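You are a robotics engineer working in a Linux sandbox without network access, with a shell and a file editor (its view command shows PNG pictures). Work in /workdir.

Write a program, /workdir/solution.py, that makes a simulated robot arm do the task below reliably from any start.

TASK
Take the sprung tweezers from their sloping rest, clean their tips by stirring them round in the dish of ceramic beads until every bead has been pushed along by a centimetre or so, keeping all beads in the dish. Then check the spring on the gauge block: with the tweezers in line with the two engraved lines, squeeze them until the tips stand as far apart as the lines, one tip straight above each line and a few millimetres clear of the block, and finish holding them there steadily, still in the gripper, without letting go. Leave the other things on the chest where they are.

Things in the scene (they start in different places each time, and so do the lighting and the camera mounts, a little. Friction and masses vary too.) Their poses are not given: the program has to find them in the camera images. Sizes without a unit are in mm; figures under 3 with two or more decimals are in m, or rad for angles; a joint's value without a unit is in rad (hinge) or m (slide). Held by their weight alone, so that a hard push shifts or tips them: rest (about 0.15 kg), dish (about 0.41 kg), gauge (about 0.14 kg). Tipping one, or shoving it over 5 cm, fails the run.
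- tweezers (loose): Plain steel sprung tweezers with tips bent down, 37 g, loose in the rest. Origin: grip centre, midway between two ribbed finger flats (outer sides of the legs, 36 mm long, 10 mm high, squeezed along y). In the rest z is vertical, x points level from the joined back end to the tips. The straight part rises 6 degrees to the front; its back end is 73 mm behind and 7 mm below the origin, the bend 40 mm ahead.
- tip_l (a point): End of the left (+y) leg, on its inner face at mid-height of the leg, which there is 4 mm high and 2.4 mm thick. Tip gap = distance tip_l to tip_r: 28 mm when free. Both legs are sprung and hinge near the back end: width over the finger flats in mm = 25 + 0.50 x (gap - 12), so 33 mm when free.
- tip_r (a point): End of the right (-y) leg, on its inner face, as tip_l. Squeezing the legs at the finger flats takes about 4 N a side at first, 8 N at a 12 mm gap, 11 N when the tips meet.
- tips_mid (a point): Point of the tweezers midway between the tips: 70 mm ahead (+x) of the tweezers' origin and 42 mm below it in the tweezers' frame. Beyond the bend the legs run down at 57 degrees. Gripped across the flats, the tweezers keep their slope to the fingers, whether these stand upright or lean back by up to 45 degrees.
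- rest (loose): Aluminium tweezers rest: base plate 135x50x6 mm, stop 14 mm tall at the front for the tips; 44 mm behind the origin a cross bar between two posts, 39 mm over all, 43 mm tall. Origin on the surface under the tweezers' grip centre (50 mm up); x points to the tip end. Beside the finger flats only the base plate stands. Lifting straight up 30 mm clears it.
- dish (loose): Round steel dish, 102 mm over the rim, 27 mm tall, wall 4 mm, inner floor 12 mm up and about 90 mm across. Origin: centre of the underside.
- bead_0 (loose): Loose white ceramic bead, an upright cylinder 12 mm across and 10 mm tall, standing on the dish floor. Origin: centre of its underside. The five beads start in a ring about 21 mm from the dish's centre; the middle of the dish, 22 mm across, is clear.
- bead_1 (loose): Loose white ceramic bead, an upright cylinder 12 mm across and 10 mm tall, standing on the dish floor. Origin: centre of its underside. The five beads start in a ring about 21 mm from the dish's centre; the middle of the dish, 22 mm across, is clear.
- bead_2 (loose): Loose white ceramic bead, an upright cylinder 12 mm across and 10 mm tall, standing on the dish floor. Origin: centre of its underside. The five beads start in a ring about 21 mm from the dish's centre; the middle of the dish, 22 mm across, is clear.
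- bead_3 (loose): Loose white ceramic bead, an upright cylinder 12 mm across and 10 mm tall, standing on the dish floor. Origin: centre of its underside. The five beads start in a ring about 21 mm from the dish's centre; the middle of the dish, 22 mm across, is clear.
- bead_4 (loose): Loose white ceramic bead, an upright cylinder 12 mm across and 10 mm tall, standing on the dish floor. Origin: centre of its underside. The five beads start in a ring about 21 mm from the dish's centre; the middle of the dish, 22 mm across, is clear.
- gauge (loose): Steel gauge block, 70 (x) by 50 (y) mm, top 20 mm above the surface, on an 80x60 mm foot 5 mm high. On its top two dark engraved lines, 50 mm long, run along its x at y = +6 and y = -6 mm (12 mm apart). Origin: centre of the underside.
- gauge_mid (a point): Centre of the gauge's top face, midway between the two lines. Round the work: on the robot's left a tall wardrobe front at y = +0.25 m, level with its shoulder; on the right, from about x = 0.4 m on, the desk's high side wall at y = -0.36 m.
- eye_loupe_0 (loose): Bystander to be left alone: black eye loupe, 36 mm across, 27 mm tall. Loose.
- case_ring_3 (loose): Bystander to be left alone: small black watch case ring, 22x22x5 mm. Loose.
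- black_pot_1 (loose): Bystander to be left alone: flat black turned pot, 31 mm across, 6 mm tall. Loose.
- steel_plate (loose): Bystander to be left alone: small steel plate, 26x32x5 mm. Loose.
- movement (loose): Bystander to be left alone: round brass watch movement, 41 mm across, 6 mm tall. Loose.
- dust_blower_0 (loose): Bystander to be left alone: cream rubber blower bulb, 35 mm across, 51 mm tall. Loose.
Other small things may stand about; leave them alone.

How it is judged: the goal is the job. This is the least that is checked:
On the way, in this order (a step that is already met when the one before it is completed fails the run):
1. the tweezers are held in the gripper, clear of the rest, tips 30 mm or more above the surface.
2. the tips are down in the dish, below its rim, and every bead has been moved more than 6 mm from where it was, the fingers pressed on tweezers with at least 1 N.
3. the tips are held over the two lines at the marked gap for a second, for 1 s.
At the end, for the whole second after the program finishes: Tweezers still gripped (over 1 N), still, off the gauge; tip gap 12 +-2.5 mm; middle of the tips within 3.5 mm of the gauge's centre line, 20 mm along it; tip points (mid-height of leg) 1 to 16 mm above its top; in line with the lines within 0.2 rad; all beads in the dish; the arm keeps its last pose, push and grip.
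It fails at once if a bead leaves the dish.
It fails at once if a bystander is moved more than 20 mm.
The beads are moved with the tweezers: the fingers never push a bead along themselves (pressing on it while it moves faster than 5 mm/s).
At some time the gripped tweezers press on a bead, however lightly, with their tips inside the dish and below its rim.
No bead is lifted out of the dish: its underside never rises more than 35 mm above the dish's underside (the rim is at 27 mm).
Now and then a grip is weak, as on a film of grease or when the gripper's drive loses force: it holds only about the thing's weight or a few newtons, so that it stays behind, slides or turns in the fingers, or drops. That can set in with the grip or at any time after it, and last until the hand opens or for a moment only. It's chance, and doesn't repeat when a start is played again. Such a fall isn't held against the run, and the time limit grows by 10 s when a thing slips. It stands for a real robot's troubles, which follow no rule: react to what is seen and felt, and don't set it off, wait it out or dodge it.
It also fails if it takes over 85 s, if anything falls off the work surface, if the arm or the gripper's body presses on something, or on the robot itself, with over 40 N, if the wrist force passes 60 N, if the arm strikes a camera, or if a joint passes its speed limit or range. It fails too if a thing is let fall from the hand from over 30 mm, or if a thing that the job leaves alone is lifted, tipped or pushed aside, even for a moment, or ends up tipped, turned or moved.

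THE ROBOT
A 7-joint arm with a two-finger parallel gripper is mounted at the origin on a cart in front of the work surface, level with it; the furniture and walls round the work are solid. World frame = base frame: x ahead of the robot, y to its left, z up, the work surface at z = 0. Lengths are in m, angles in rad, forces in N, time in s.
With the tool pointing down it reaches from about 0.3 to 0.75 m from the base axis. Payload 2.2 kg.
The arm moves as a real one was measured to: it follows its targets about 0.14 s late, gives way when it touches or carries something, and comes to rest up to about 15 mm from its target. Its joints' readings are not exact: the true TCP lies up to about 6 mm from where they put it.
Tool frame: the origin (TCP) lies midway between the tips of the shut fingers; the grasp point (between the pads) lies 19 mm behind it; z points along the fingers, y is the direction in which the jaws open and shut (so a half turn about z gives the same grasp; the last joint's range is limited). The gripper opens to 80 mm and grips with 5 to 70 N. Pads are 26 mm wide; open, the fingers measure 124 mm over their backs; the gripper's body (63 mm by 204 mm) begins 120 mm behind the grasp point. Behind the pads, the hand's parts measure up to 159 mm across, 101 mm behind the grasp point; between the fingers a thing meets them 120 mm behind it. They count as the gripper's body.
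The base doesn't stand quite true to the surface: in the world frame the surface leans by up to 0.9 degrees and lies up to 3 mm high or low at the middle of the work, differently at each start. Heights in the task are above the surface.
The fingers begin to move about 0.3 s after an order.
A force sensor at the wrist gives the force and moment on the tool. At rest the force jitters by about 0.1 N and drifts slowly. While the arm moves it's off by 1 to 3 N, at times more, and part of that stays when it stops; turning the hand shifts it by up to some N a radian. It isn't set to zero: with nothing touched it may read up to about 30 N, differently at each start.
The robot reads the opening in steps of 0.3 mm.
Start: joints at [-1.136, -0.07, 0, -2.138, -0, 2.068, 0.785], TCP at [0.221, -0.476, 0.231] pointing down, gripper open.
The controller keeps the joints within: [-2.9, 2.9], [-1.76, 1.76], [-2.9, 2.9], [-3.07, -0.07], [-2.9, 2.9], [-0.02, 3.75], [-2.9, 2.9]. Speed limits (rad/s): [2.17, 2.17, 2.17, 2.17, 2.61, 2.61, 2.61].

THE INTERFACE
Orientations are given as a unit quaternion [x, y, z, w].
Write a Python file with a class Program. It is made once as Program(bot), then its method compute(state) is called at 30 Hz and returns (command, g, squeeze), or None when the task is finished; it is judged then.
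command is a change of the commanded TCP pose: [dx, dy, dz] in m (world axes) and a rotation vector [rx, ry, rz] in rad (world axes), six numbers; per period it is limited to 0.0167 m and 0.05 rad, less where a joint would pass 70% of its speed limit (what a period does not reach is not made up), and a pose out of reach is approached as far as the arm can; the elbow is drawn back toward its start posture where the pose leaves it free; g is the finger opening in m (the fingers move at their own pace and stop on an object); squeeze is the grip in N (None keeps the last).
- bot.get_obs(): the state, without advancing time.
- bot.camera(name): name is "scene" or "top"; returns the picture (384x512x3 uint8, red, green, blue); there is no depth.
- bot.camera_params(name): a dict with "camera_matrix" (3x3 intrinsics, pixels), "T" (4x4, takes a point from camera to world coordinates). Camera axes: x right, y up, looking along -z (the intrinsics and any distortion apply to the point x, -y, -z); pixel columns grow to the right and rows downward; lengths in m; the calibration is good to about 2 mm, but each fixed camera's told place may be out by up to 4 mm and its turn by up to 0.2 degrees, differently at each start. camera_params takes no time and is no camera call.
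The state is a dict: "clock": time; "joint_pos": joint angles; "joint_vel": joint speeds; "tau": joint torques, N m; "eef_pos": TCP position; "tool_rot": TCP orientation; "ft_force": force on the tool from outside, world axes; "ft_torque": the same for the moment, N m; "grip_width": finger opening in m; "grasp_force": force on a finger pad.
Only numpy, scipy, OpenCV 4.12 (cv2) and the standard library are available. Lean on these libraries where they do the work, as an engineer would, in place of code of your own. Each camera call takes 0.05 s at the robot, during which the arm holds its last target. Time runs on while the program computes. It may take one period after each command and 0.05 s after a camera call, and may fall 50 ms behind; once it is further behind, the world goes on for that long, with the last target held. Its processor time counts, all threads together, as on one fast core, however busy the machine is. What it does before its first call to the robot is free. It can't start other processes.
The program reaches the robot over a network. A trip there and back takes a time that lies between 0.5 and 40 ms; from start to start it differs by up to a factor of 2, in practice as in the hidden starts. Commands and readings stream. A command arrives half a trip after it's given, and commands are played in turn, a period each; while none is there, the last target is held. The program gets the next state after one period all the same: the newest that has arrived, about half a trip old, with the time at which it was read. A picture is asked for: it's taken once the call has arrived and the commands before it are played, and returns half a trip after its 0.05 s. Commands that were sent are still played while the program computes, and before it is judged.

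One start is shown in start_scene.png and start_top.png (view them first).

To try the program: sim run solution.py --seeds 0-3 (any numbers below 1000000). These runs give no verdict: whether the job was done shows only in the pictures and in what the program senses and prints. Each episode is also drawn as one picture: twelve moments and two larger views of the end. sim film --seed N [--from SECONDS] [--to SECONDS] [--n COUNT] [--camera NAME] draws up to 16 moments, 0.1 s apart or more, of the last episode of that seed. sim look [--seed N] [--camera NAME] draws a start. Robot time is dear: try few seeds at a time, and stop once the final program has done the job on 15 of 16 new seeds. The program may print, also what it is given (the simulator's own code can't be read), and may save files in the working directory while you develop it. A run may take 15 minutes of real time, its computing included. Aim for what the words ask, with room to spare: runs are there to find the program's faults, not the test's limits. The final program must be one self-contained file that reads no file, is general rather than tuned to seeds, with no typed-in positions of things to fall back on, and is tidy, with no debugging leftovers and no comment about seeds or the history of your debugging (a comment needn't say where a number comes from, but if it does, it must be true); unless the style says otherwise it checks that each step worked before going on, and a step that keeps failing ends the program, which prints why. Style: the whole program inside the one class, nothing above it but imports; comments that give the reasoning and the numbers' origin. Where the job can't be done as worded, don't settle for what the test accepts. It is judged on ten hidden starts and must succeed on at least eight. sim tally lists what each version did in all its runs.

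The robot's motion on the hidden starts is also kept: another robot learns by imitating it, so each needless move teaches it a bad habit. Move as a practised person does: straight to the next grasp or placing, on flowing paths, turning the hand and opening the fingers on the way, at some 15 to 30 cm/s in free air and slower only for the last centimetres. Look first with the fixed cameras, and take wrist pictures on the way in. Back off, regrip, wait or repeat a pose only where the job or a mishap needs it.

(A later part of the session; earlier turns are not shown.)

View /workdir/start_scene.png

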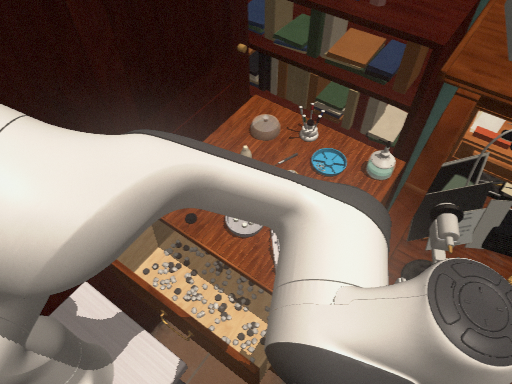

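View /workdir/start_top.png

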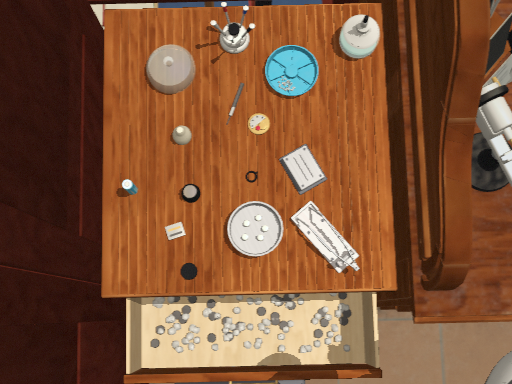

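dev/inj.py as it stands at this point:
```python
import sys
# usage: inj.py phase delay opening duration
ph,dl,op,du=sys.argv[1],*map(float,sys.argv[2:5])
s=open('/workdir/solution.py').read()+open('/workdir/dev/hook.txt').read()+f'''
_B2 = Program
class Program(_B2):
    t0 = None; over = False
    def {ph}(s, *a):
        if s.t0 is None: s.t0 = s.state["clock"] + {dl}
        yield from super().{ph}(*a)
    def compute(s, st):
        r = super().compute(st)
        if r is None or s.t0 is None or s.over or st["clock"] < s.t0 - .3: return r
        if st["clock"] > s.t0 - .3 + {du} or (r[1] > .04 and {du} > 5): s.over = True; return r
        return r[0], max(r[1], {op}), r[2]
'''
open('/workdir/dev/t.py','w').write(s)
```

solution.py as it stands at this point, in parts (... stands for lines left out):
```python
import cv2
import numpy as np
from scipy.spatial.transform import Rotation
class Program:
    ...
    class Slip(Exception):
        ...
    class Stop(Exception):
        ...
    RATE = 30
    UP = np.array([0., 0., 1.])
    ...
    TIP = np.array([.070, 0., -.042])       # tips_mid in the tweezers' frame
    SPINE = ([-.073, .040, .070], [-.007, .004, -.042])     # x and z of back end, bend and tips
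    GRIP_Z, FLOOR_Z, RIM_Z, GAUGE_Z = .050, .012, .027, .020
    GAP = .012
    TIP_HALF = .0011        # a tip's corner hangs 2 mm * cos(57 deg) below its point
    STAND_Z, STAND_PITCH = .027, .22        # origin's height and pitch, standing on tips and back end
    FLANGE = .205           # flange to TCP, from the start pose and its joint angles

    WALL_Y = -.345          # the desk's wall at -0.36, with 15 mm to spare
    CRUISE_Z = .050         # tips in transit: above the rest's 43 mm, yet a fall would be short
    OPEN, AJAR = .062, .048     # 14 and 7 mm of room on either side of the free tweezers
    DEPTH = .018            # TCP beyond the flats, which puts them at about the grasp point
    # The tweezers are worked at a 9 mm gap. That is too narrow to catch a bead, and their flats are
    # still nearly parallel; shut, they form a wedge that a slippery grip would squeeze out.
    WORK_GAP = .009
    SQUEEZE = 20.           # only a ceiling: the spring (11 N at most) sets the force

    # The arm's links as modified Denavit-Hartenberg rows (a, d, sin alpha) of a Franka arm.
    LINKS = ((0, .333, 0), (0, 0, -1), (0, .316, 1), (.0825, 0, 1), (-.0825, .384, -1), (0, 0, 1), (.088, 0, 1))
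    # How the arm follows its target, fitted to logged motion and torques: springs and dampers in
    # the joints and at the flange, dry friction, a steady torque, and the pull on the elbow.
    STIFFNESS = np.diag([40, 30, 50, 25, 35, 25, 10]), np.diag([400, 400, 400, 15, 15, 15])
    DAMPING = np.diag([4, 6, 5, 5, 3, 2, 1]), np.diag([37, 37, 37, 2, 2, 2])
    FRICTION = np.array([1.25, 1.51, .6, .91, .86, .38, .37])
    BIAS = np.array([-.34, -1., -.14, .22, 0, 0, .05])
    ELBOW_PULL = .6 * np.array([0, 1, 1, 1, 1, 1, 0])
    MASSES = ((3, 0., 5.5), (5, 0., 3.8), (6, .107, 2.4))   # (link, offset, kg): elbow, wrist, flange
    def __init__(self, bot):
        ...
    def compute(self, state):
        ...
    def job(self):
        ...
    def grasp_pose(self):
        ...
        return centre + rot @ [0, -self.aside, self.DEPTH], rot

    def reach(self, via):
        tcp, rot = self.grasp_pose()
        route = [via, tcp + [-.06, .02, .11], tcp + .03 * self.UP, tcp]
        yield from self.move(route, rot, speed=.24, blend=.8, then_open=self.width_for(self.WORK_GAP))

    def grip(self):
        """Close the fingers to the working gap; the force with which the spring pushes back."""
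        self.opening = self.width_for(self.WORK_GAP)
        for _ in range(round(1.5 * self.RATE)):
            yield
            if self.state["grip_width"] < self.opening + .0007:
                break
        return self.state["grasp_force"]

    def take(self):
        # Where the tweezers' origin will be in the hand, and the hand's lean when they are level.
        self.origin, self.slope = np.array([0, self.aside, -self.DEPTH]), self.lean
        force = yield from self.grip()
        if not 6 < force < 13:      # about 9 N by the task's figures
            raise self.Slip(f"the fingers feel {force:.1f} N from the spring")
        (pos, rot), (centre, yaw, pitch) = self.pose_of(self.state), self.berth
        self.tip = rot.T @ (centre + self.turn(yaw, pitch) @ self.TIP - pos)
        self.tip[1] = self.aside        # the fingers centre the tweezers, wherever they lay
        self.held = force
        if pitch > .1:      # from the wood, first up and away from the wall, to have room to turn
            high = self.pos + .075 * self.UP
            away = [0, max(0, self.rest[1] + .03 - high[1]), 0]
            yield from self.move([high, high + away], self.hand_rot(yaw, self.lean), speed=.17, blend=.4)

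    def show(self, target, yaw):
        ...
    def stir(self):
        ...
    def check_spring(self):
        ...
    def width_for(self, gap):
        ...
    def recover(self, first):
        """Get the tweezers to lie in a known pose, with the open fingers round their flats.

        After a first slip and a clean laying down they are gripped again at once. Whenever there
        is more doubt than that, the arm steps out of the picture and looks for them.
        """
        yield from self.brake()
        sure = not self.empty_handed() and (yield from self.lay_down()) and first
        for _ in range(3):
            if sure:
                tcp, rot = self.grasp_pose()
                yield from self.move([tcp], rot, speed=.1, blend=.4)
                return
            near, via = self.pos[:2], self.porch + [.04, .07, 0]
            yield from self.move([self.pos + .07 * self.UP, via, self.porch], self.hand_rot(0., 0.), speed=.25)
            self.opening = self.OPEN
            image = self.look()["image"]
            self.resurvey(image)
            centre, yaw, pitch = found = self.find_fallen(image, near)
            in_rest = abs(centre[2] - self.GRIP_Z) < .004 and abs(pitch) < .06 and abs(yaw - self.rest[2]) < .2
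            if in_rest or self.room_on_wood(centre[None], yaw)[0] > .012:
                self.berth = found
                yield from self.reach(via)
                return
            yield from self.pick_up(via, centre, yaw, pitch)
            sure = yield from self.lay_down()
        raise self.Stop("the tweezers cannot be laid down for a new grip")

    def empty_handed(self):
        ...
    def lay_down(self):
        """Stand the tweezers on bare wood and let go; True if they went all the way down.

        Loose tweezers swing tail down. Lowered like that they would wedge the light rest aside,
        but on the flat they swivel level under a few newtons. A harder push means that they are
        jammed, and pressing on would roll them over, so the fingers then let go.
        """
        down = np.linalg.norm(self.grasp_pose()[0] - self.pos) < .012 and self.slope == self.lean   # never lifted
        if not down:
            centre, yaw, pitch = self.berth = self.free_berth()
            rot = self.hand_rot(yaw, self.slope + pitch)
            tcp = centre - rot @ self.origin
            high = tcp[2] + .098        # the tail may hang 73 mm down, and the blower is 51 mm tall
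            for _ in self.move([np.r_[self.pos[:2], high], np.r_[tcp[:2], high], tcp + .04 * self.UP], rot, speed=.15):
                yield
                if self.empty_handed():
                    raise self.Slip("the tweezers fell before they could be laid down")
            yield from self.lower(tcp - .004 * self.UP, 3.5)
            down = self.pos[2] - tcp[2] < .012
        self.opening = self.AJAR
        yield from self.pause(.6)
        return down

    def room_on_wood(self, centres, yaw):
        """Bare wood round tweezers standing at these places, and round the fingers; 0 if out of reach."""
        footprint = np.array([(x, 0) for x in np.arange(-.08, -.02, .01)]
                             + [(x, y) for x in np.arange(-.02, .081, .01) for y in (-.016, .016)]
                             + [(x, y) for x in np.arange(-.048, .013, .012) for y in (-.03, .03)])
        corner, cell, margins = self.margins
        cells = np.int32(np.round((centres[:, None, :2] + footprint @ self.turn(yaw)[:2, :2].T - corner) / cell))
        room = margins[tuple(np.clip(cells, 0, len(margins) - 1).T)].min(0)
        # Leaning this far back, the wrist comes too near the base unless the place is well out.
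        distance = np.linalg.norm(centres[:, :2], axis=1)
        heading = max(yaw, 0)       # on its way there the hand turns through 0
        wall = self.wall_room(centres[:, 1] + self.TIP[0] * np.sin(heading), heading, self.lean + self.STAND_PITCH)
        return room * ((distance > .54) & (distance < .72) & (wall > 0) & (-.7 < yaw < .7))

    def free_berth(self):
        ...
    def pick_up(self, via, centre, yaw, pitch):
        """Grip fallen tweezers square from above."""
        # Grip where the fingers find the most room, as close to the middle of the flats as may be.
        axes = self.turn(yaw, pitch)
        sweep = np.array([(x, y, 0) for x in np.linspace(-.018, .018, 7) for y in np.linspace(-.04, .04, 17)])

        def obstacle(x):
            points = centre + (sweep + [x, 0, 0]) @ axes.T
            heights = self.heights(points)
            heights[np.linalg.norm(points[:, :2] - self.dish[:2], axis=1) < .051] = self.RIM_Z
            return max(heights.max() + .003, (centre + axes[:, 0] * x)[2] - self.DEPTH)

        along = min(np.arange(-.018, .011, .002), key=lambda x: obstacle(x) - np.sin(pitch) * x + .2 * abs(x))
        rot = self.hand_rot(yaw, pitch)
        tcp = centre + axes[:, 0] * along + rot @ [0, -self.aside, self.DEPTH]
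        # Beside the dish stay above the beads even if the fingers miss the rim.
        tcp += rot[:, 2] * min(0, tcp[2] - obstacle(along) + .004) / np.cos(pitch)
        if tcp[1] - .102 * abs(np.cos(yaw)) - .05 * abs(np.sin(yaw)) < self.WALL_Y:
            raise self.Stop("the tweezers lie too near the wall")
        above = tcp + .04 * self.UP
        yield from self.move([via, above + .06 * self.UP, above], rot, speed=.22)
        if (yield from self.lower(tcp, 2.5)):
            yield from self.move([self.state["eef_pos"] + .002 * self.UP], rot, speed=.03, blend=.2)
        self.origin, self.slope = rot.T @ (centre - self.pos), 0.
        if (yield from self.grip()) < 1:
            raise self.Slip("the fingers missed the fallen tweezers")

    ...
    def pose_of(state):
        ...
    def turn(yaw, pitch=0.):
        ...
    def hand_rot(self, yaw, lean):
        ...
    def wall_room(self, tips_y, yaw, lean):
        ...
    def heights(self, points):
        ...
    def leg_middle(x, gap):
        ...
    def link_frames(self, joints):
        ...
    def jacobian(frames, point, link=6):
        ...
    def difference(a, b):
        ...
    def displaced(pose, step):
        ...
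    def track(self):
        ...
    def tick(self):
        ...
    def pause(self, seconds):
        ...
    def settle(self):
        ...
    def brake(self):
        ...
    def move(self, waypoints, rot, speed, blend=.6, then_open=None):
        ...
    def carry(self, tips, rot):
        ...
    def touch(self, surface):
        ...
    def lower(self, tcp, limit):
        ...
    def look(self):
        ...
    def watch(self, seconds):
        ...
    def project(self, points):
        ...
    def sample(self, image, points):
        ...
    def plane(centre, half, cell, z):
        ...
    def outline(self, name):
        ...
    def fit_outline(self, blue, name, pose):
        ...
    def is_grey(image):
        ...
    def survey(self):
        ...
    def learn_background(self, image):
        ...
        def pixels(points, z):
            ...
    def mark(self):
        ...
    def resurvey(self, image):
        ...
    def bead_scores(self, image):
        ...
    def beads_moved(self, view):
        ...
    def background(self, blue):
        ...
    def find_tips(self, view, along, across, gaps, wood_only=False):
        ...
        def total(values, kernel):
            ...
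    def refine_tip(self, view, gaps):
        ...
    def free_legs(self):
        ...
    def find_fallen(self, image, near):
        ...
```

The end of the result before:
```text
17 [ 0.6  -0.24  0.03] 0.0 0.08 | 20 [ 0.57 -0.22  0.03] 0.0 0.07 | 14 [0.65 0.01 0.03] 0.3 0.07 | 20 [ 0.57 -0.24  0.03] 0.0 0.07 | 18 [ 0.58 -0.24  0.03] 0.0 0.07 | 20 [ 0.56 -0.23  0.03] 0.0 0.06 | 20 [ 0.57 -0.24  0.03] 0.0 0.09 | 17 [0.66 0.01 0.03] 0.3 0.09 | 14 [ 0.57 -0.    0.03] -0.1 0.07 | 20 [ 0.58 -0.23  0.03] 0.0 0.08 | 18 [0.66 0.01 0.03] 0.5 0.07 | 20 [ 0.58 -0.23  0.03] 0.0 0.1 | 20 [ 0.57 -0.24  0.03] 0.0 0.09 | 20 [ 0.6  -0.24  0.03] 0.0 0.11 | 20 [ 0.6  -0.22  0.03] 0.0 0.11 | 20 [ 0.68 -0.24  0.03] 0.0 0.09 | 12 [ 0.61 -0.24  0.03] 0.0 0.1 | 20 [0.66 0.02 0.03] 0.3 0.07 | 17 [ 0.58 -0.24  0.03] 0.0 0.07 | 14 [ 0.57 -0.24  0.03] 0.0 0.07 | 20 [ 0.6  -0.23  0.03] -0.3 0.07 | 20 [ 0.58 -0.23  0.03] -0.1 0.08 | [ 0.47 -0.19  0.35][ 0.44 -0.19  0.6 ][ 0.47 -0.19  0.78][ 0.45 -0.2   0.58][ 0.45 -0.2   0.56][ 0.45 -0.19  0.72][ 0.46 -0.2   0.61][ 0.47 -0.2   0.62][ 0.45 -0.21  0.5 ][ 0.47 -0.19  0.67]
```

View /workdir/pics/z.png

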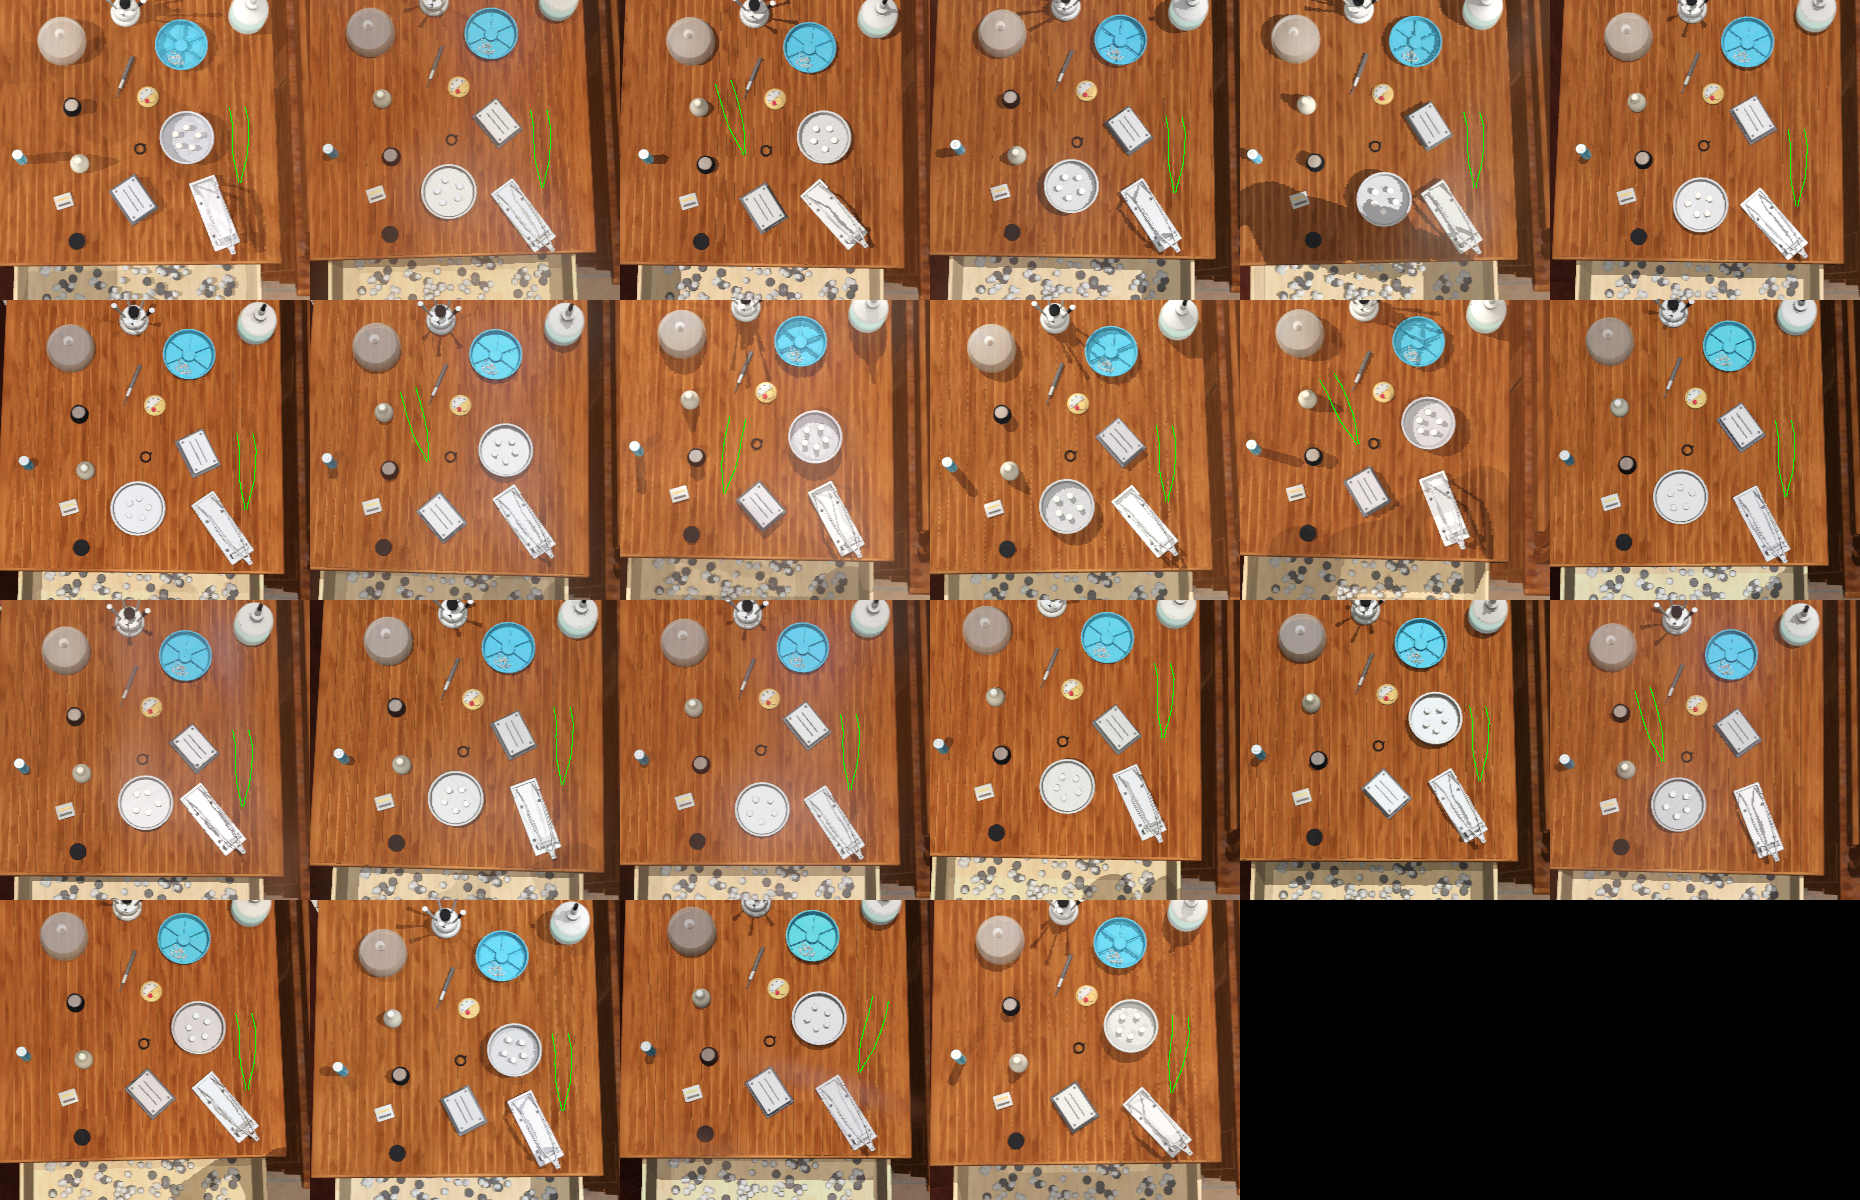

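```bash
cd /workdir; python3 dev/inj.py show 0.9 .0345 0.4; sim run dev/t.py --seeds 54
```

```text
seed 54: ran (28.32 s, 0.21 s of it while the program computed)
  peaks (forces smoothed over 0.04 s; joint_speed as a share of its limit): {'wrist_N': 8.99, 'joint_speed': 0.66}
  printed:
    Slip at 4.7 s: the force on the pads changed.
      show match 7.9 along 6.0 across -2.0 gap 9
      touch 0.2
      stir match 5.5 along -1.5 across 0.5 gap 9
      touch -2.3
      check_spring match 4.1 along 1.0 across 1.0 gap 18
      watch match 4.0 along 1.5 across 0.0 gap 12
      watch match 4.0 along 1.0 across 0.0 gap 12
    Done: tips +0.5 mm off the centre line, 4.9 mm clear of the block.
    /workdir/log/r75007xx.pkl lean 28 rest [ 0.457 -0.195  0.578] gauge [ 0.652 -0.14   0.665]
seed 54 drawn, picture: /workdir/pics/film_48_54.png
1 run
```

```bash
cd /workdir; sim film --seed 54 --from 4.3 --to 13 --n 16 --camera scene
```

```text
picture: /workdir/pics/part_4_54.png
```

View /workdir/pics/part_4_54.png

```bash
cd /workdir; python3 - <<'EOF'
import pickle,numpy as np
log,p,o=pickle.load(open('log/r75007xx.pkl','rb'))
f0=np.array(log[140]['ft_force'])
for l in log[140:380:4]: print(round(l['clock'],2),(np.array(l['eef_pos'])*1e3).round(0),(np.array(l['ft_force'])-f0).round(1),round(l['grip_width']*1e3,1),round(l['grasp_force'],1),np.round(l['joint_pos'],2)[[3,5]])
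EOF
```

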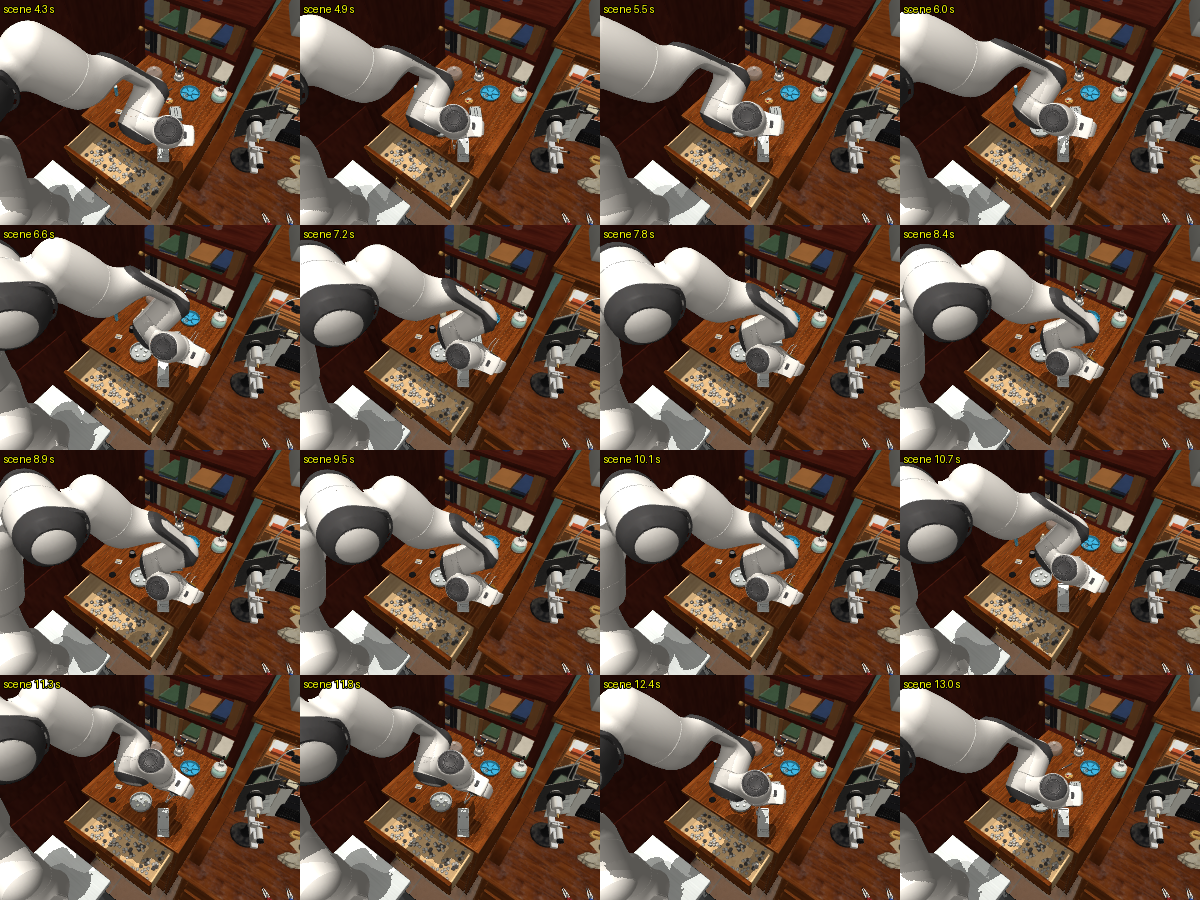

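```text
4.79 [ 472. -143.   76.] [0. 0. 0.] 32.4 3.6 [-2.6   2.69]
4.92 [ 473. -142.   76.] [-0.2 -0.4 -0.2] 34.4 0.4 [-2.6   2.69]
5.06 [ 473. -142.   76.] [-0.3 -0.6 -0.3] 34.4 0.3 [-2.6   2.69]
5.19 [ 473. -142.   77.] [ 0.  -0.4 -0.9] 27.0 6.2 [-2.61  2.69]
5.33 [ 473. -142.   85.] [-0.5 -0.2 -1.2] 22.7 8.2 [-2.62  2.69]
5.46 [ 475. -143.   98.] [-0.5  0.2  0.1] 22.4 8.3 [-2.63  2.71]
5.59 [ 482. -149.  108.] [-0.8  0.3  0.2] 22.4 8.3 [-2.63  2.72]
5.72 [ 493. -160.  111.] [-0.9  0.2 -0.1] 22.4 8.3 [-2.61  2.74]
5.86 [ 507. -173.  112.] [-0.4 -0.7  0.3] 22.4 8.3 [-2.57  2.76]
5.99 [ 522. -186.  112.] [-0.1 -0.2 -0.7] 22.4 8.3 [-2.52  2.78]
6.12 [ 535. -201.  111.] [ 0.3 -0.8  0.5] 22.4 8.3 [-2.47  2.8 ]
6.26 [ 550. -214.  111.] [-0.2 -0.4  0.1] 22.4 8.3 [-2.42  2.82]
6.39 [ 564. -226.  110.] [ 0.3 -0.9  0.6] 22.4 8.3 [-2.38  2.83]
6.53 [ 574. -236.  105.] [-0.  -1.  -0.1] 22.4 8.3 [-2.33  2.85]
6.66 [ 578. -241.   91.] [ 0.3 -1.  -0.1] 22.4 8.3 [-2.3   2.86]
6.79 [ 579. -242.   74.] [-0.  -0.9 -0.6] 22.4 8.3 [-2.28  2.86]
6.92 [ 579. -242.   60.] [ 0.1 -0.4  2.2] 22.4 8.5 [-2.26  2.86]
7.06 [ 582. -243.   57.] [ 0.2 -0.8  3.1] 22.4 8.5 [-2.25  2.86]
7.19 [ 582. -243.   57.] [-0.2 -0.5  2.9] 22.4 8.4 [-2.25  2.86]
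7.33 [ 582. -242.   57.] [ 0.5 -0.8  4.4] 22.4 8.5 [-2.25  2.86]
7.46 [ 582. -242.   53.] [ 0.4 -0.7  3.1] 22.4 8.4 [-2.25  2.85]
7.59 [ 582. -242.   47.] [ 0.7 -0.1  2.5] 22.4 8.4 [-2.25  2.84]
7.72 [ 581. -242.   41.] [ 0.3 -1.1  2.4] 22.4 8.4 [-2.24  2.84]
7.86 [ 581. -242.   35.] [ 0.1 -0.7  1.9] 22.4 8.4 [-2.24  2.83]
7.99 [ 581. -242.   30.] [ 0.5 -0.9  2.1] 22.4 8.5 [-2.23  2.82]
8.12 [ 580. -242.   26.] [ 0.2 -1.   1.7] 22.4 8.5 [-2.23  2.81]
8.26 [ 581. -242.   22.] [-2.8 -0.1  8.6] 22.4 8.5 [-2.22  2.81]
8.39 [ 582. -243.   21.] [-2.8 -0.3  9.3] 22.4 8.5 [-2.22  2.8 ]
8.53 [ 583. -243.   22.] [-1.3 -0.1  7.7] 22.4 8.6 [-2.22  2.79]
8.66 [ 582. -243.   22.] [ 0.3 -0.8  2. ] 22.4 8.5 [-2.22  2.8 ]
8.79 [ 581. -243.   22.] [ 0.2 -0.8  1.1] 27.3 5.8 [-2.22  2.8 ]
8.93 [ 579. -242.   21.] [ 0.3 -0.9  0.2] 39.8 0.0 [-2.23  2.8 ]
9.06 [ 579. -242.   21.] [-0.1 -0.9  0.5] 47.4 0.0 [-2.23  2.8 ]
9.19 [ 579. -242.   20.] [ 0.3 -0.8  0.8] 48.0 0.0 [-2.23  2.8 ]
9.32 [ 578. -241.   14.] [-0.2 -0.9 -0.3] 48.0 0.0 [-2.23  2.79]
9.46 [ 578. -241.   12.] [ 0.  -0.9 -0. ] 48.0 0.0 [-2.22  2.78]
9.59 [ 579. -241.   12.] [-0.4 -0.9  0.2] 48.0 0.0 [-2.22  2.78]
9.72 [ 579. -242.   12.] [-0.5 -0.8  0.2] 48.0 0.0 [-2.22  2.78]
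9.86 [ 579. -242.   12.] [-0.4 -0.8  0.1] 43.2 0.0 [-2.22  2.78]
9.99 [ 579. -242.   13.] [-0.5 -0.6  0.2] 30.7 4.7 [-2.22  2.78]
10.12 [ 579. -242.   13.] [-0.5 -0.8 -0.2] 23.0 9.0 [-2.22  2.78]
10.26 [ 579. -242.   13.] [-0.5 -1.  -0.4] 22.4 9.3 [-2.22  2.78]
10.39 [ 580. -242.   16.] [-0.9 -0.7 -2.1] 22.4 9.3 [-2.22  2.79]
10.53 [ 581. -243.   33.] [-0.8 -1.  -1.6] 22.4 9.3 [-2.23  2.84]
10.66 [ 581. -243.   56.] [-0.6 -1.1 -0.4] 22.4 9.3 [-2.25  2.88]
10.79 [ 581. -241.   76.] [ 0.2 -1.6 -0.3] 22.4 9.3 [-2.28  2.9 ]
10.93 [ 580. -229.   86.] [-0.3 -2.   0. ] 22.4 9.3 [-2.31  2.92]
11.06 [ 579. -208.   87.] [-0.5 -0.8 -0.3] 22.4 9.3 [-2.34  2.95]
11.19 [ 580. -187.   86.] [-0.3 -1.1 -0.6] 22.4 9.3 [-2.37  2.98]
11.32 [ 579. -170.   87.] [-0.1  0.9  0.4] 22.4 9.3 [-2.4  3. ]
11.46 [ 579. -166.   87.] [ 0.  -0.8 -0.4] 22.4 9.3 [-2.4  3. ]
11.59 [ 579. -166.   87.] [-0.3 -0.9 -0.1] 22.4 9.3 [-2.4  3. ]
11.72 [ 578. -165.   85.] [-0.  -0.5 -0.3] 22.4 9.3 [-2.4  3. ]
11.86 [ 574. -162.   80.] [ 0.1 -0.4  0.1] 22.4 9.3 [-2.4   2.97]
11.99 [ 564. -160.   75.] [ 0.7 -0.9 -0.8] 22.4 9.3 [-2.41  2.92]
12.12 [ 548. -154.   74.] [-0.5 -0.9 -0.3] 22.4 9.3 [-2.44  2.85]
12.26 [ 528. -144.   74.] [-0.4 -0.4 -1. ] 22.4 9.3 [-2.49  2.78]
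12.39 [ 508. -135.   76.] [-0.1 -0.7 -0.9] 22.4 9.3 [-2.53  2.74]
12.53 [ 494. -130.   76.] [-0.7 -0.3 -0.4] 22.4 9.3 [-2.56  2.71]
12.66 [ 489. -127.   75.] [-0.7 -0.2 -0.4] 22.4 9.3 [-2.58  2.7 ]
```

```bash
cd /workdir; python3 - <<'EOF'
s=open('solution.py').read()
def rep(a,b):
    global s
    assert s.count(a)==1,a
    s=s.replace(a,b)
rep('''            high = tcp[2] + .098        # the tail may hang 73 mm down, and the blower is 51 mm tall
            for _ in self.move([np.r_[self.pos[:2], high], np.r_[tcp[:2], high], tcp + .04 * self.UP], rot, speed=.15):
''','''            # The tail may hang 73 mm down. It must pass the blower (51 mm) and land slowly.
            above = tcp + (.078 - self.STAND_Z) * self.UP
            high = above[2] + .05
            for _ in self.move([np.r_[self.pos[:2], high], np.r_[tcp[:2], high], above], rot, speed=.15):
''')
rep("self.lower(tcp - .004 * self.UP, 3.5)","self.lower(tcp - .004 * self.UP, 5.5)")
rep('''        # Leaning this far back, the wrist comes too near the base unless the place is well out.
        distance = np.linalg.norm(centres[:, :2], axis=1)
''','''        # Nearer than the rest the tail might overhang the chest, whose edge is wood as well.
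        in_reach = (centres[:, 0] > self.rest[0] + .03) & (np.linalg.norm(centres[:, :2], axis=1) < .72)
''')
rep("room * ((distance > .54) & (distance < .72) & (wall > 0) & (-.7 < yaw < .7))","room * (in_reach & (wall > 0) & (abs(yaw) < .7))")
open('solution.py','w').write(s)
EOF
python3 dev/inj.py stir 5.3 .040 0.9; sim run dev/t.py --seeds 57; python3 dev/inj.py check_spring 3.2 .040 0.9; sim run dev/t.py --seeds 58;  python3 dev/inj.py stir 6 .0345 50; sim run dev/t.py --seeds 59; python3 dev/inj.py take 0 .0352 1.6; sim run dev/t.py --seeds 60
```

```text
seed 57: ran (13.35 s, 0.4 s of it while the program computed)
  peaks (forces smoothed over 0.04 s; joint_speed as a share of its limit): {'wrist_N': 1.64, 'joint_speed': 0.56}
  printed:
      show match 5.9 along 0.0 across 4.0 gap 9
      touch 0.7
    Slip at 9.2 s: the force on the pads changed.
    Stopped: the fallen tweezers are not seen standing on their tips anywhere.
    /workdir/log/r82023.pkl lean 27 rest [ 0.471 -0.193  0.481] gauge [ 0.621 -0.155  0.594]
seed 57 drawn, picture: /workdir/pics/film_49_57.png
1 run
seed 58: ran (45.1 s, 0.54 s of it while the program computed)
  peaks (forces smoothed over 0.04 s; joint_speed as a share of its limit): {'wrist_N': 4.14, 'joint_speed': 0.68}
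  printed:
      show match 2.2 along 2.0 across 2.5 gap 9
      touch 1.1
      stir match 5.0 along -3.0 across -1.0 gap 9
      touch -2.6
      check_spring match 2.0 along 1.0 across -1.5 gap 19
    Slip at 16.9 s: the fingers do not hold the spring.
      fallen [ 0.559 -0.18   0.036] 0.57 0.36
      show match 10.6 along 1.5 across 1.5 gap 9
      touch 5.0
      check_spring match 5.3 along 1.0 across -1.5 gap 17
      watch match 5.6 along -0.5 across -0.5 gap 11
      watch match 5.3 along -1.0 across 0.0 gap 11
      watch match 5.9 along 0.0 across 0.0 gap 11
      watch match 5.5 along -1.0 across 0.0 gap 11
      watch match 6.5 along -0.5 across 0.0 gap 11
    Done: tips -0.3 mm off the centre line, 3.0 mm clear of the block.
    /workdir/log/r25103.pkl lean 30 rest [ 0.457 -0.185  0.431] gauge [ 0.629 -0.139  0.533]
seed 58 drawn, picture: /workdir/pics/film_50_58.png
1 run
seed 59: ran (51.73 s, 0.63 s of it while the program computed)
  peaks (forces smoothed over 0.04 s; joint_speed as a share of its limit): {'wrist_N': 9.99, 'joint_speed': 0.69}
  printed:
      show match 7.7 along 0.5 across 1.5 gap 9
      touch -0.5
    Slip at 9.9 s: the force on the pads changed.
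      fallen [ 0.448 -0.095  0.032] 0.62 0.3
    Slip at 25.4 s: the fingers feel 20.0 N from the spring.
      fallen [ 0.58  -0.242  0.027] -0.0 0.22
      show match 10.5 along 10.0 across 1.5 gap 9
      touch -5.3
      stir match 9.5 along -3.0 across 1.0 gap 9
      touch 1.0
      check_spring match 7.4 along -3.0 across -1.0 gap 18
      watch match 7.9 along -3.0 across -0.5 gap 12
      watch match 8.2 along -3.0 across 0.0 gap 12
    Done: tips +0.5 mm off the centre line, 4.3 mm clear of the block.
    /workdir/log/r20684.pkl lean 29 rest [ 0.462 -0.189  0.498] gauge [ 0.607 -0.141  0.66 ]
seed 59 drawn, picture: /workdir/pics/film_51_59.png
1 run
seed 60: ran (23.31 s, 0.27 s of it while the program computed)
  peaks (forces smoothed over 0.04 s; joint_speed as a share of its limit): {'wrist_N': 1.3, 'joint_speed': 0.4}
  printed:
    Slip at 4.8 s: the fingers feel 0.0 N from the spring.
      show match 7.1 along -1.5 across 2.0 gap 9
      touch 0.1
      stir match 8.7 along -1.5 across 0.0 gap 9
      touch 0.6
      check_spring match 4.8 along -3.0 across -1.5 gap 17
      watch match 4.6 along -3.0 across -0.5 gap 12
      watch match 4.5 along -2.0 across -0.5 gap 11
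    Done: tips -1.1 mm off the centre line, 4.7 mm clear of the block.
    /workdir/log/r44913.pkl lean 21 rest [ 0.46  -0.205  0.743] gauge [ 0.518 -0.049  0.458]
seed 60 drawn, picture: /workdir/pics/film_52_60.png
1 run
```

```bash
cd /workdir; cat dev/vf.py; python3 - <<'EOF'
import pickle,numpy as np,cv2
t=[]
for i in ('82023','25103','20684'):
    log,p,o=pickle.load(open(f'log/r{i}.pkl','rb'))
    print([x['name'] for x in p])
    for x in p:
        if x['name'] in('recover',):
            t.append(cv2.resize(x['top'][110:330,200:420,::-1],None,fx=3,fy=3,interpolation=cv2.INTER_CUBIC))
cv2.imwrite('pics/z.png',np.vstack([np.hstack(t[:2]),np.hstack(t[2:4])]))
f0=np.array(log[500]['ft_force'])
for l in log[500:760:5]: print(round(l['clock'],2),(np.array(l['eef_pos'])*1e3).round(0),(np.array(l['ft_force'])-f0).round(1),round(l['grip_width']*1e3,1),round(l['grasp_force'],1))
EOF
```

View /workdir/pics/z.png

```text
import pickle,cv2,numpy as np,sys
sys.path.insert(0,'dev');from vis import *
import off
t=[]
for f in sys.argv[1:]:
    log,pics,o=pickle.load(open(f'log/r{f}.pkl','rb'));P=off.make(pics[0])
    for i,p in enumerate(pics):
        if p['name']!='recover':continue
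        im=cv2.resize(p['top'][130:330,200:400,::-1],None,fx=3,fy=3,interpolation=cv2.INTER_CUBIC);raw=im.copy()
        if 'fallen' in p:
            c,y,pt=p['fallen']
            for uv in project(p['top_p'],P.free_legs()[::6]@P.turn(y,pt).T+c): cv2.circle(im,tuple(np.int32((uv-[200,130])*3+1)),1,(0,200,0),-1)
        sc=cv2.resize(pics[i+1]['scene'][130:280,190:340,::-1],None,fx=4,fy=4,interpolation=cv2.INTER_CUBIC) if i+1<len(pics) and 'scene' in pics[i+1] else raw*0
        t.append(np.hstack([cv2.putText(raw,f,(5,20),0,.7,(0,255,0),2),im,sc]));break
cv2.imwrite('pics/z.png',np.vstack(t))
['survey', 'show', 'recover', 'end']
['survey', 'show', 'stir', 'check_spring', 'recover', 'porch', 'show', 'check_spring', 'watch', 'watch', 'watch', 'watch', 'watch', 'end']
['survey', 'show', 'recover', 'porch', 'recover', 'porch', 'show', 'stir', 'check_spring', 'watch', 'watch', 'end']
17.33 [460. -91.  28.] [0. 0. 0.] 28.7 23.0
17.5 [460. -91.  28.] [-0.2 -0.4  0.1] 28.7 22.9
17.67 [460. -91.  28.] [-0.3 -0.4 -0.1] 28.7 22.9
17.83 [460. -91.  28.] [-0.4 -0.5 -0.5] 28.7 22.8
18.0 [460. -91.  28.] [-0.  -0.9 -3.2] 28.7 22.3
18.17 [459. -89.  33.] [  2.9   1.  -11.2] 28.4 20.0
18.33 [460. -86.  50.] [  3.3   0.7 -10.9] 28.4 20.0
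18.5 [460. -86.  75.] [  2.7   0.9 -10. ] 28.4 20.0
18.67 [459. -90.  99.] [ 2.9  0.8 -9.2] 28.4 20.0
18.83 [463. -94. 114.] [ 2.6  2.1 -9.5] 28.4 20.0
19.0 [ 475. -110.  119.] [ 2.3  0.9 -9.6] 28.4 20.0
19.17 [ 492. -129.  119.] [ 2.9  1.1 -9.5] 28.4 20.0
19.33 [ 508. -148.  119.] [ 3.5  1.3 -9.9] 28.4 20.0
19.5 [ 524. -167.  119.] [  3.5   0.7 -10.1] 28.4 20.0
19.67 [ 540. -186.  119.] [ 3.3  1.3 -9.8] 28.4 20.0
19.83 [ 556. -205.  119.] [  3.1   0.9 -10.1] 28.4 20.0
20.0 [ 571. -224.  118.] [ 3.   0.6 -9.4] 28.4 20.0
20.17 [ 581. -236.  109.] [ 4.1  0.7 -8.9] 28.4 20.0
20.33 [ 584. -240.   89.] [  3.1   0.8 -10. ] 28.4 20.0
20.5 [ 585. -240.   73.] [  3.5   0.8 -10.5] 28.4 20.0
20.67 [ 585. -240.   69.] [ 3.8  0.2 -9.2] 28.4 20.0
20.83 [ 585. -240.   69.] [ 3.4  0.9 -9.2] 28.4 20.0
21.0 [ 585. -240.   63.] [ 3.3  0.7 -9.9] 28.4 20.0
21.17 [ 585. -240.   57.] [ 3.4  0.7 -9.9] 28.4 20.0
21.33 [ 585. -240.   52.] [ 3.4  0.4 -9.7] 28.4 20.0
21.5 [ 585. -241.   46.] [ 3.3  0.7 -9.7] 28.4 20.0
21.67 [ 585. -240.   40.] [ 3.5  0.7 -9.9] 28.4 20.0
21.83 [ 585. -240.   34.] [ 3.4  1.1 -9.9] 28.4 20.0
22.0 [ 585. -240.   29.] [ 3.3  0.5 -9.8] 28.4 20.0
22.17 [ 585. -241.   23.] [ 0.4  1.6 -2.6] 28.4 20.0
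22.33 [ 586. -241.   23.] [ 1.4  0.9 -3. ] 28.4 20.0
22.5 [ 587. -241.   23.] [ 3.2  0.3 -8.7] 28.4 20.0
22.67 [ 587. -241.   23.] [ 3.2  0.8 -9. ] 30.7 4.2
22.83 [ 586. -241.   23.] [ 3.4  0.9 -9.3] 45.2 0.0
23.0 [ 586. -240.   23.] [ 3.3  0.4 -9.6] 48.0 0.0
23.17 [ 588. -239.   22.] [ 4.5  0.4 -8.8] 48.0 0.0
23.33 [ 585. -237.   20.] [  3.5   0.4 -10.2] 48.0 0.0
23.5 [ 576. -238.   19.] [ 2.6  0.3 -9.8] 48.0 0.0
23.67 [ 576. -238.   17.] [ 2.9  0.8 -9.3] 48.0 0.0
23.83 [ 578. -240.   13.] [ 3.7  0.7 -9.5] 48.0 0.0
24.0 [ 579. -242.   11.] [  2.3   1.  -10. ] 48.0 0.0
24.17 [ 581. -242.   11.] [ 2.9  0.7 -9.8] 48.0 0.0
24.33 [ 584. -241.   14.] [ 3.2  1.  -9.2] 43.2 0.0
24.5 [ 584. -242.   12.] [ 3.2  0.4 -8.6] 27.5 19.7
24.67 [ 585. -242.   12.] [ 3.2  0.6 -8.9] 27.5 20.0
24.83 [ 585. -242.   12.] [ 3.2  0.6 -9. ] 27.5 20.0
25.0 [ 585. -242.   12.] [ 3.3  0.3 -9.2] 27.5 20.0
25.17 [ 585. -242.   12.] [ 3.1  0.4 -9.2] 27.5 20.0
25.33 [ 585. -242.   12.] [ 3.2  0.4 -9.2] 27.5 20.0
25.5 [ 585. -242.   12.] [ 3.2  0.2 -9.3] 27.5 20.0
25.67 [ 585. -242.   12.] [ 3.1  0.3 -9.4] 27.5 20.0
25.83 [ 585. -241.   12.] [ 3.   0.3 -9.6] 27.5 20.0
```

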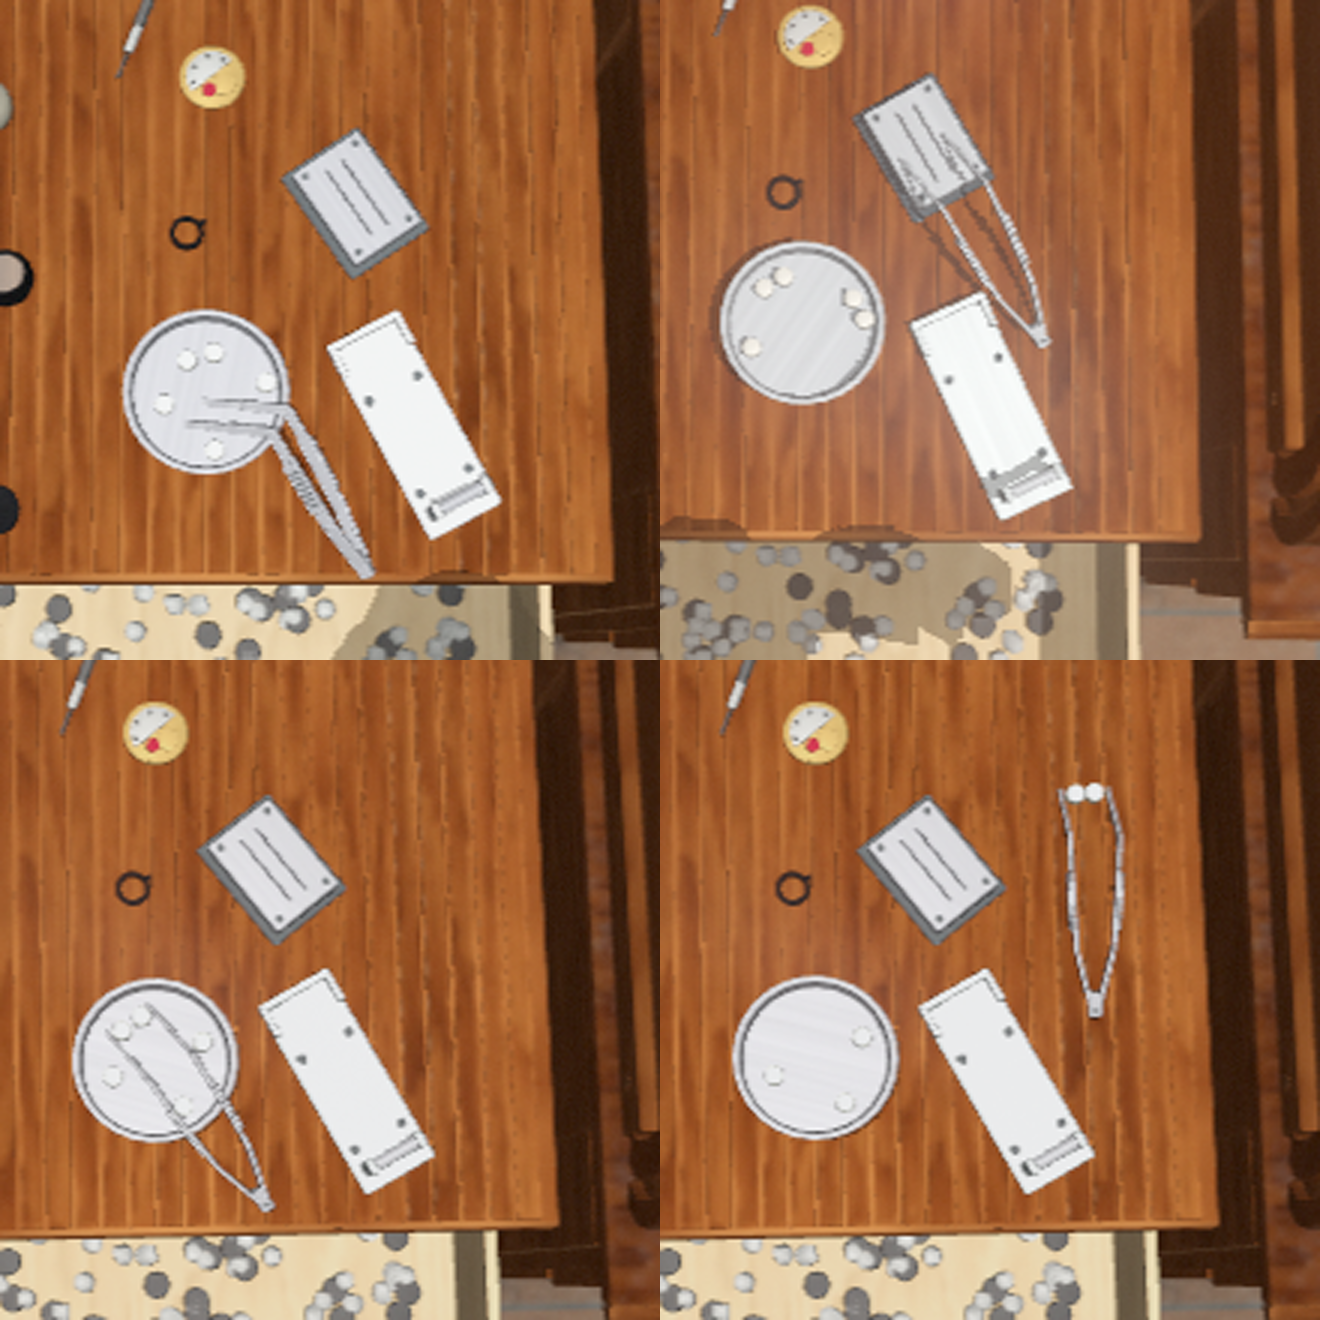

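```bash
cd /workdir; python3 - <<'EOF'
s=open('solution.py').read()
def rep(a,b):
    global s
    assert s.count(a)==1,a
    s=s.replace(a,b)
rep('''    WORK_GAP = .009
''','''    WORK_GAP = .009
    LOOSE_GAP = .027        # after a mishap: held with about 4 N, too wide to pinch even two beads
''')
rep('''    def grip(self):
        """Close the fingers to the working gap; the force with which the spring pushes back."""
        self.opening = self.width_for(self.WORK_GAP)
''','''    def grip(self, width):
        """Close the fingers to this width; the force with which the spring pushes back."""
        self.opening = width
''')
rep('''        force = yield from self.grip()
        if not 6 < force < 13:      # about 9 N by the task's figures
''','''        force = yield from self.grip(self.width_for(self.WORK_GAP))
        if not self.firm():
''')
rep('''    def take(self):
''','''    def firm(self):
        """Whether the pads feel the spring alone: about 9 N at the working gap, by the task's figures."""
        return 6 < self.state["grasp_force"] < 13

    def take(self):
''')
rep('''        yield from self.brake()
''','''        if not self.firm():     # the tips may have sprung open, and must not close again on a bead
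            self.opening = self.width_for(self.LOOSE_GAP)
        yield from self.brake()
''')
rep('''        if (yield from self.grip()) < 1:
''','''        # The open flats taper by 16 mm in 140 towards the back end.
        if (yield from self.grip(self.width_for(self.LOOSE_GAP) + 16 / 140 * min(along, 0))) < 1:
''')
open('solution.py','w').write(s)
import pickle,numpy as np
log,p,o=pickle.load(open('log/r25103.pkl','rb'))
for l in log[-150::5]: print(round(l['clock'],2),((np.array(l['eef_pos'])-l['ref'])*1e3).round(1),(l['ref']*1e3).round(1),np.round(l['ft_force'],1),round(l['grip_width']*1e3,1))
for x in p[-6:]: print(x['st']['clock'],(x['view']['pos']*1e3).round(1))
EOF
python3 dev/inj.py stir 6 .0345 50; sim run dev/t.py --seeds 59
```

```text
34.98 [-3.  -0.6  3.4] [ 570.  -178.2   44.7] [ 2.7  5.7 -1.8] 22.4
35.14 [-3.1 -0.4  2.6] [ 570.  -178.2   42.3] [ 2.4  5.6 -0.7] 22.4
35.31 [-2.9 -0.2 -0.5] [ 570.  -178.2   43.9] [ 2.4  5.5 -0.4] 22.4
35.48 [-1.7 -0.  -4.2] [ 570.  -178.2   48.3] [ 2.4  5.8 -1.1] 22.4
35.64 [-0.4 -0.7 -6.1] [ 570.  -178.2   51.9] [ 2.7  5.3 -1.7] 26.7
35.81 [-1.  -1.8 -2.2] [ 570.  -178.2   52.5] [ 2.7  5.3 -1.1] 27.0
36.05 [-0.4  1.2 -2.6] [ 570.  -178.2   52.5] [ 2.7  5.6 -2.2] 27.0
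36.22 [-0.1  0.5 -3.1] [ 569.6 -177.4   52.5] [ 2.7  5.4 -2. ] 27.0
36.38 [ 0.4  1.3 -3.6] [ 569.4 -177.2   52.5] [ 2.7  5.3 -2. ] 25.8
36.55 [ 0.7  0.8 -3.7] [ 569.4 -177.2   52.5] [ 3.   5.4 -1.9] 23.9
36.72 [ 0.2  0.3 -2.9] [ 569.4 -177.2   52.5] [ 2.7  5.7 -2.2] 23.9
36.88 [ 0.3  0.4 -2.3] [ 569.4 -177.2   52.5] [ 2.6  5.4 -1.9] 23.9
37.05 [ 0.5  0.5 -3.3] [ 569.4 -177.2   52.5] [ 2.7  5.4 -2.1] 23.9
37.22 [ 0.6  0.3 -3.3] [ 569.4 -177.2   52.5] [ 2.9  5.1 -1.8] 23.9
37.38 [-0.  -0.3 -2. ] [ 569.4 -177.2   52.5] [ 2.5  5.2 -2.1] 23.9
37.95 [-0.1 -0.2 -2.2] [ 569.3 -177.    52.5] [ 2.4  5.3 -2.2] 23.9
38.12 [ 0.2 -0.2 -2.8] [ 569.2 -176.9   52.5] [ 2.2  5.2 -2.1] 23.9
38.28 [ 0.5  0.  -3. ] [ 569.2 -176.9   52.5] [ 2.6  5.7 -2.3] 23.9
38.45 [-0.2 -0.6 -1.5] [ 569.2 -176.9   52.5] [ 2.5  5.6 -2. ] 23.9
38.62 [-0.1 -0.3 -0.9] [ 569.2 -176.9   52.5] [ 2.6  5.7 -2.2] 23.9
38.78 [-0.1 -0.2 -2.3] [ 569.2 -176.9   52.5] [ 2.5  5.4 -2.2] 23.9
38.95 [ 0.4 -0.3 -2.6] [ 569.2 -176.9   52.5] [ 2.4  5.4 -2.3] 23.9
39.12 [-0.1 -0.6 -1.8] [ 569.2 -176.9   52.5] [ 2.3  5.3 -2.1] 23.9
40.92 [-0.2 -1.6  2.3] [ 569.2 -176.9   52.5] [ 2.3  5.4 -2.1] 23.9
41.09 [-0.9 -1.1  0.7] [ 569.2 -176.9   52.5] [ 2.6  5.2 -2. ] 23.9
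41.26 [-1.2 -0.4 -0.8] [ 569.2 -176.9   52.5] [ 2.5  5.2 -2.1] 23.9
41.42 [-0.8 -0.4 -1.5] [ 569.2 -176.9   52.5] [ 2.3  5.4 -2.1] 23.9
41.59 [-0.2 -0.4 -2.2] [ 569.2 -176.9   52.5] [ 2.4  5.4 -1.9] 23.9
41.76 [ 0.2 -0.4 -2.7] [ 569.2 -176.9   52.5] [ 2.4  5.3 -2. ] 23.9
41.92 [-0.2 -1.1 -0.2] [ 569.2 -176.9   52.5] [ 2.5  5.6 -2.5] 23.9
37.7083 [ 569.4 -177.2   50.8]
39.4417 [ 569.2 -178.1   53.3]
40.7 [ 569.3 -178.7   55.2]
42.4167 [ 568.7 -177.5   53.4]
43.6167 [ 568.1 -177.9   52.5]
43.7 [ 568.1 -177.9   52.5]
seed 59: ran (43.66 s, 0.53 s of it while the program computed)
  peaks (forces smoothed over 0.04 s; joint_speed as a share of its limit): {'wrist_N': 5.06, 'joint_speed': 0.68}
  printed:
      show match 7.7 along 0.5 across 1.5 gap 9
      touch -0.5
    Slip at 9.9 s: the force on the pads changed.
    Slip at 10.7 s: the tweezers fell before they could be laid down.
      fallen [ 0.468 -0.083  0.043] 0.54 0.3
      show match 9.7 along 8.0 across 1.0 gap 9
      touch 1.4
      stir match 10.9 along -1.0 across 1.0 gap 9
      touch -2.9
      check_spring match 8.6 along -2.0 across -0.5 gap 19
      watch match 7.1 along -3.0 across 0.0 gap 13
      watch match 7.5 along -3.0 across 0.0 gap 13
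    Done: tips -0.1 mm off the centre line, 3.0 mm clear of the block.
    /workdir/log/r20684x.pkl lean 29 rest [ 0.462 -0.189  0.498] gauge [ 0.607 -0.141  0.66 ]
seed 59 drawn, picture: /workdir/pics/film_53_59.png
1 run
```

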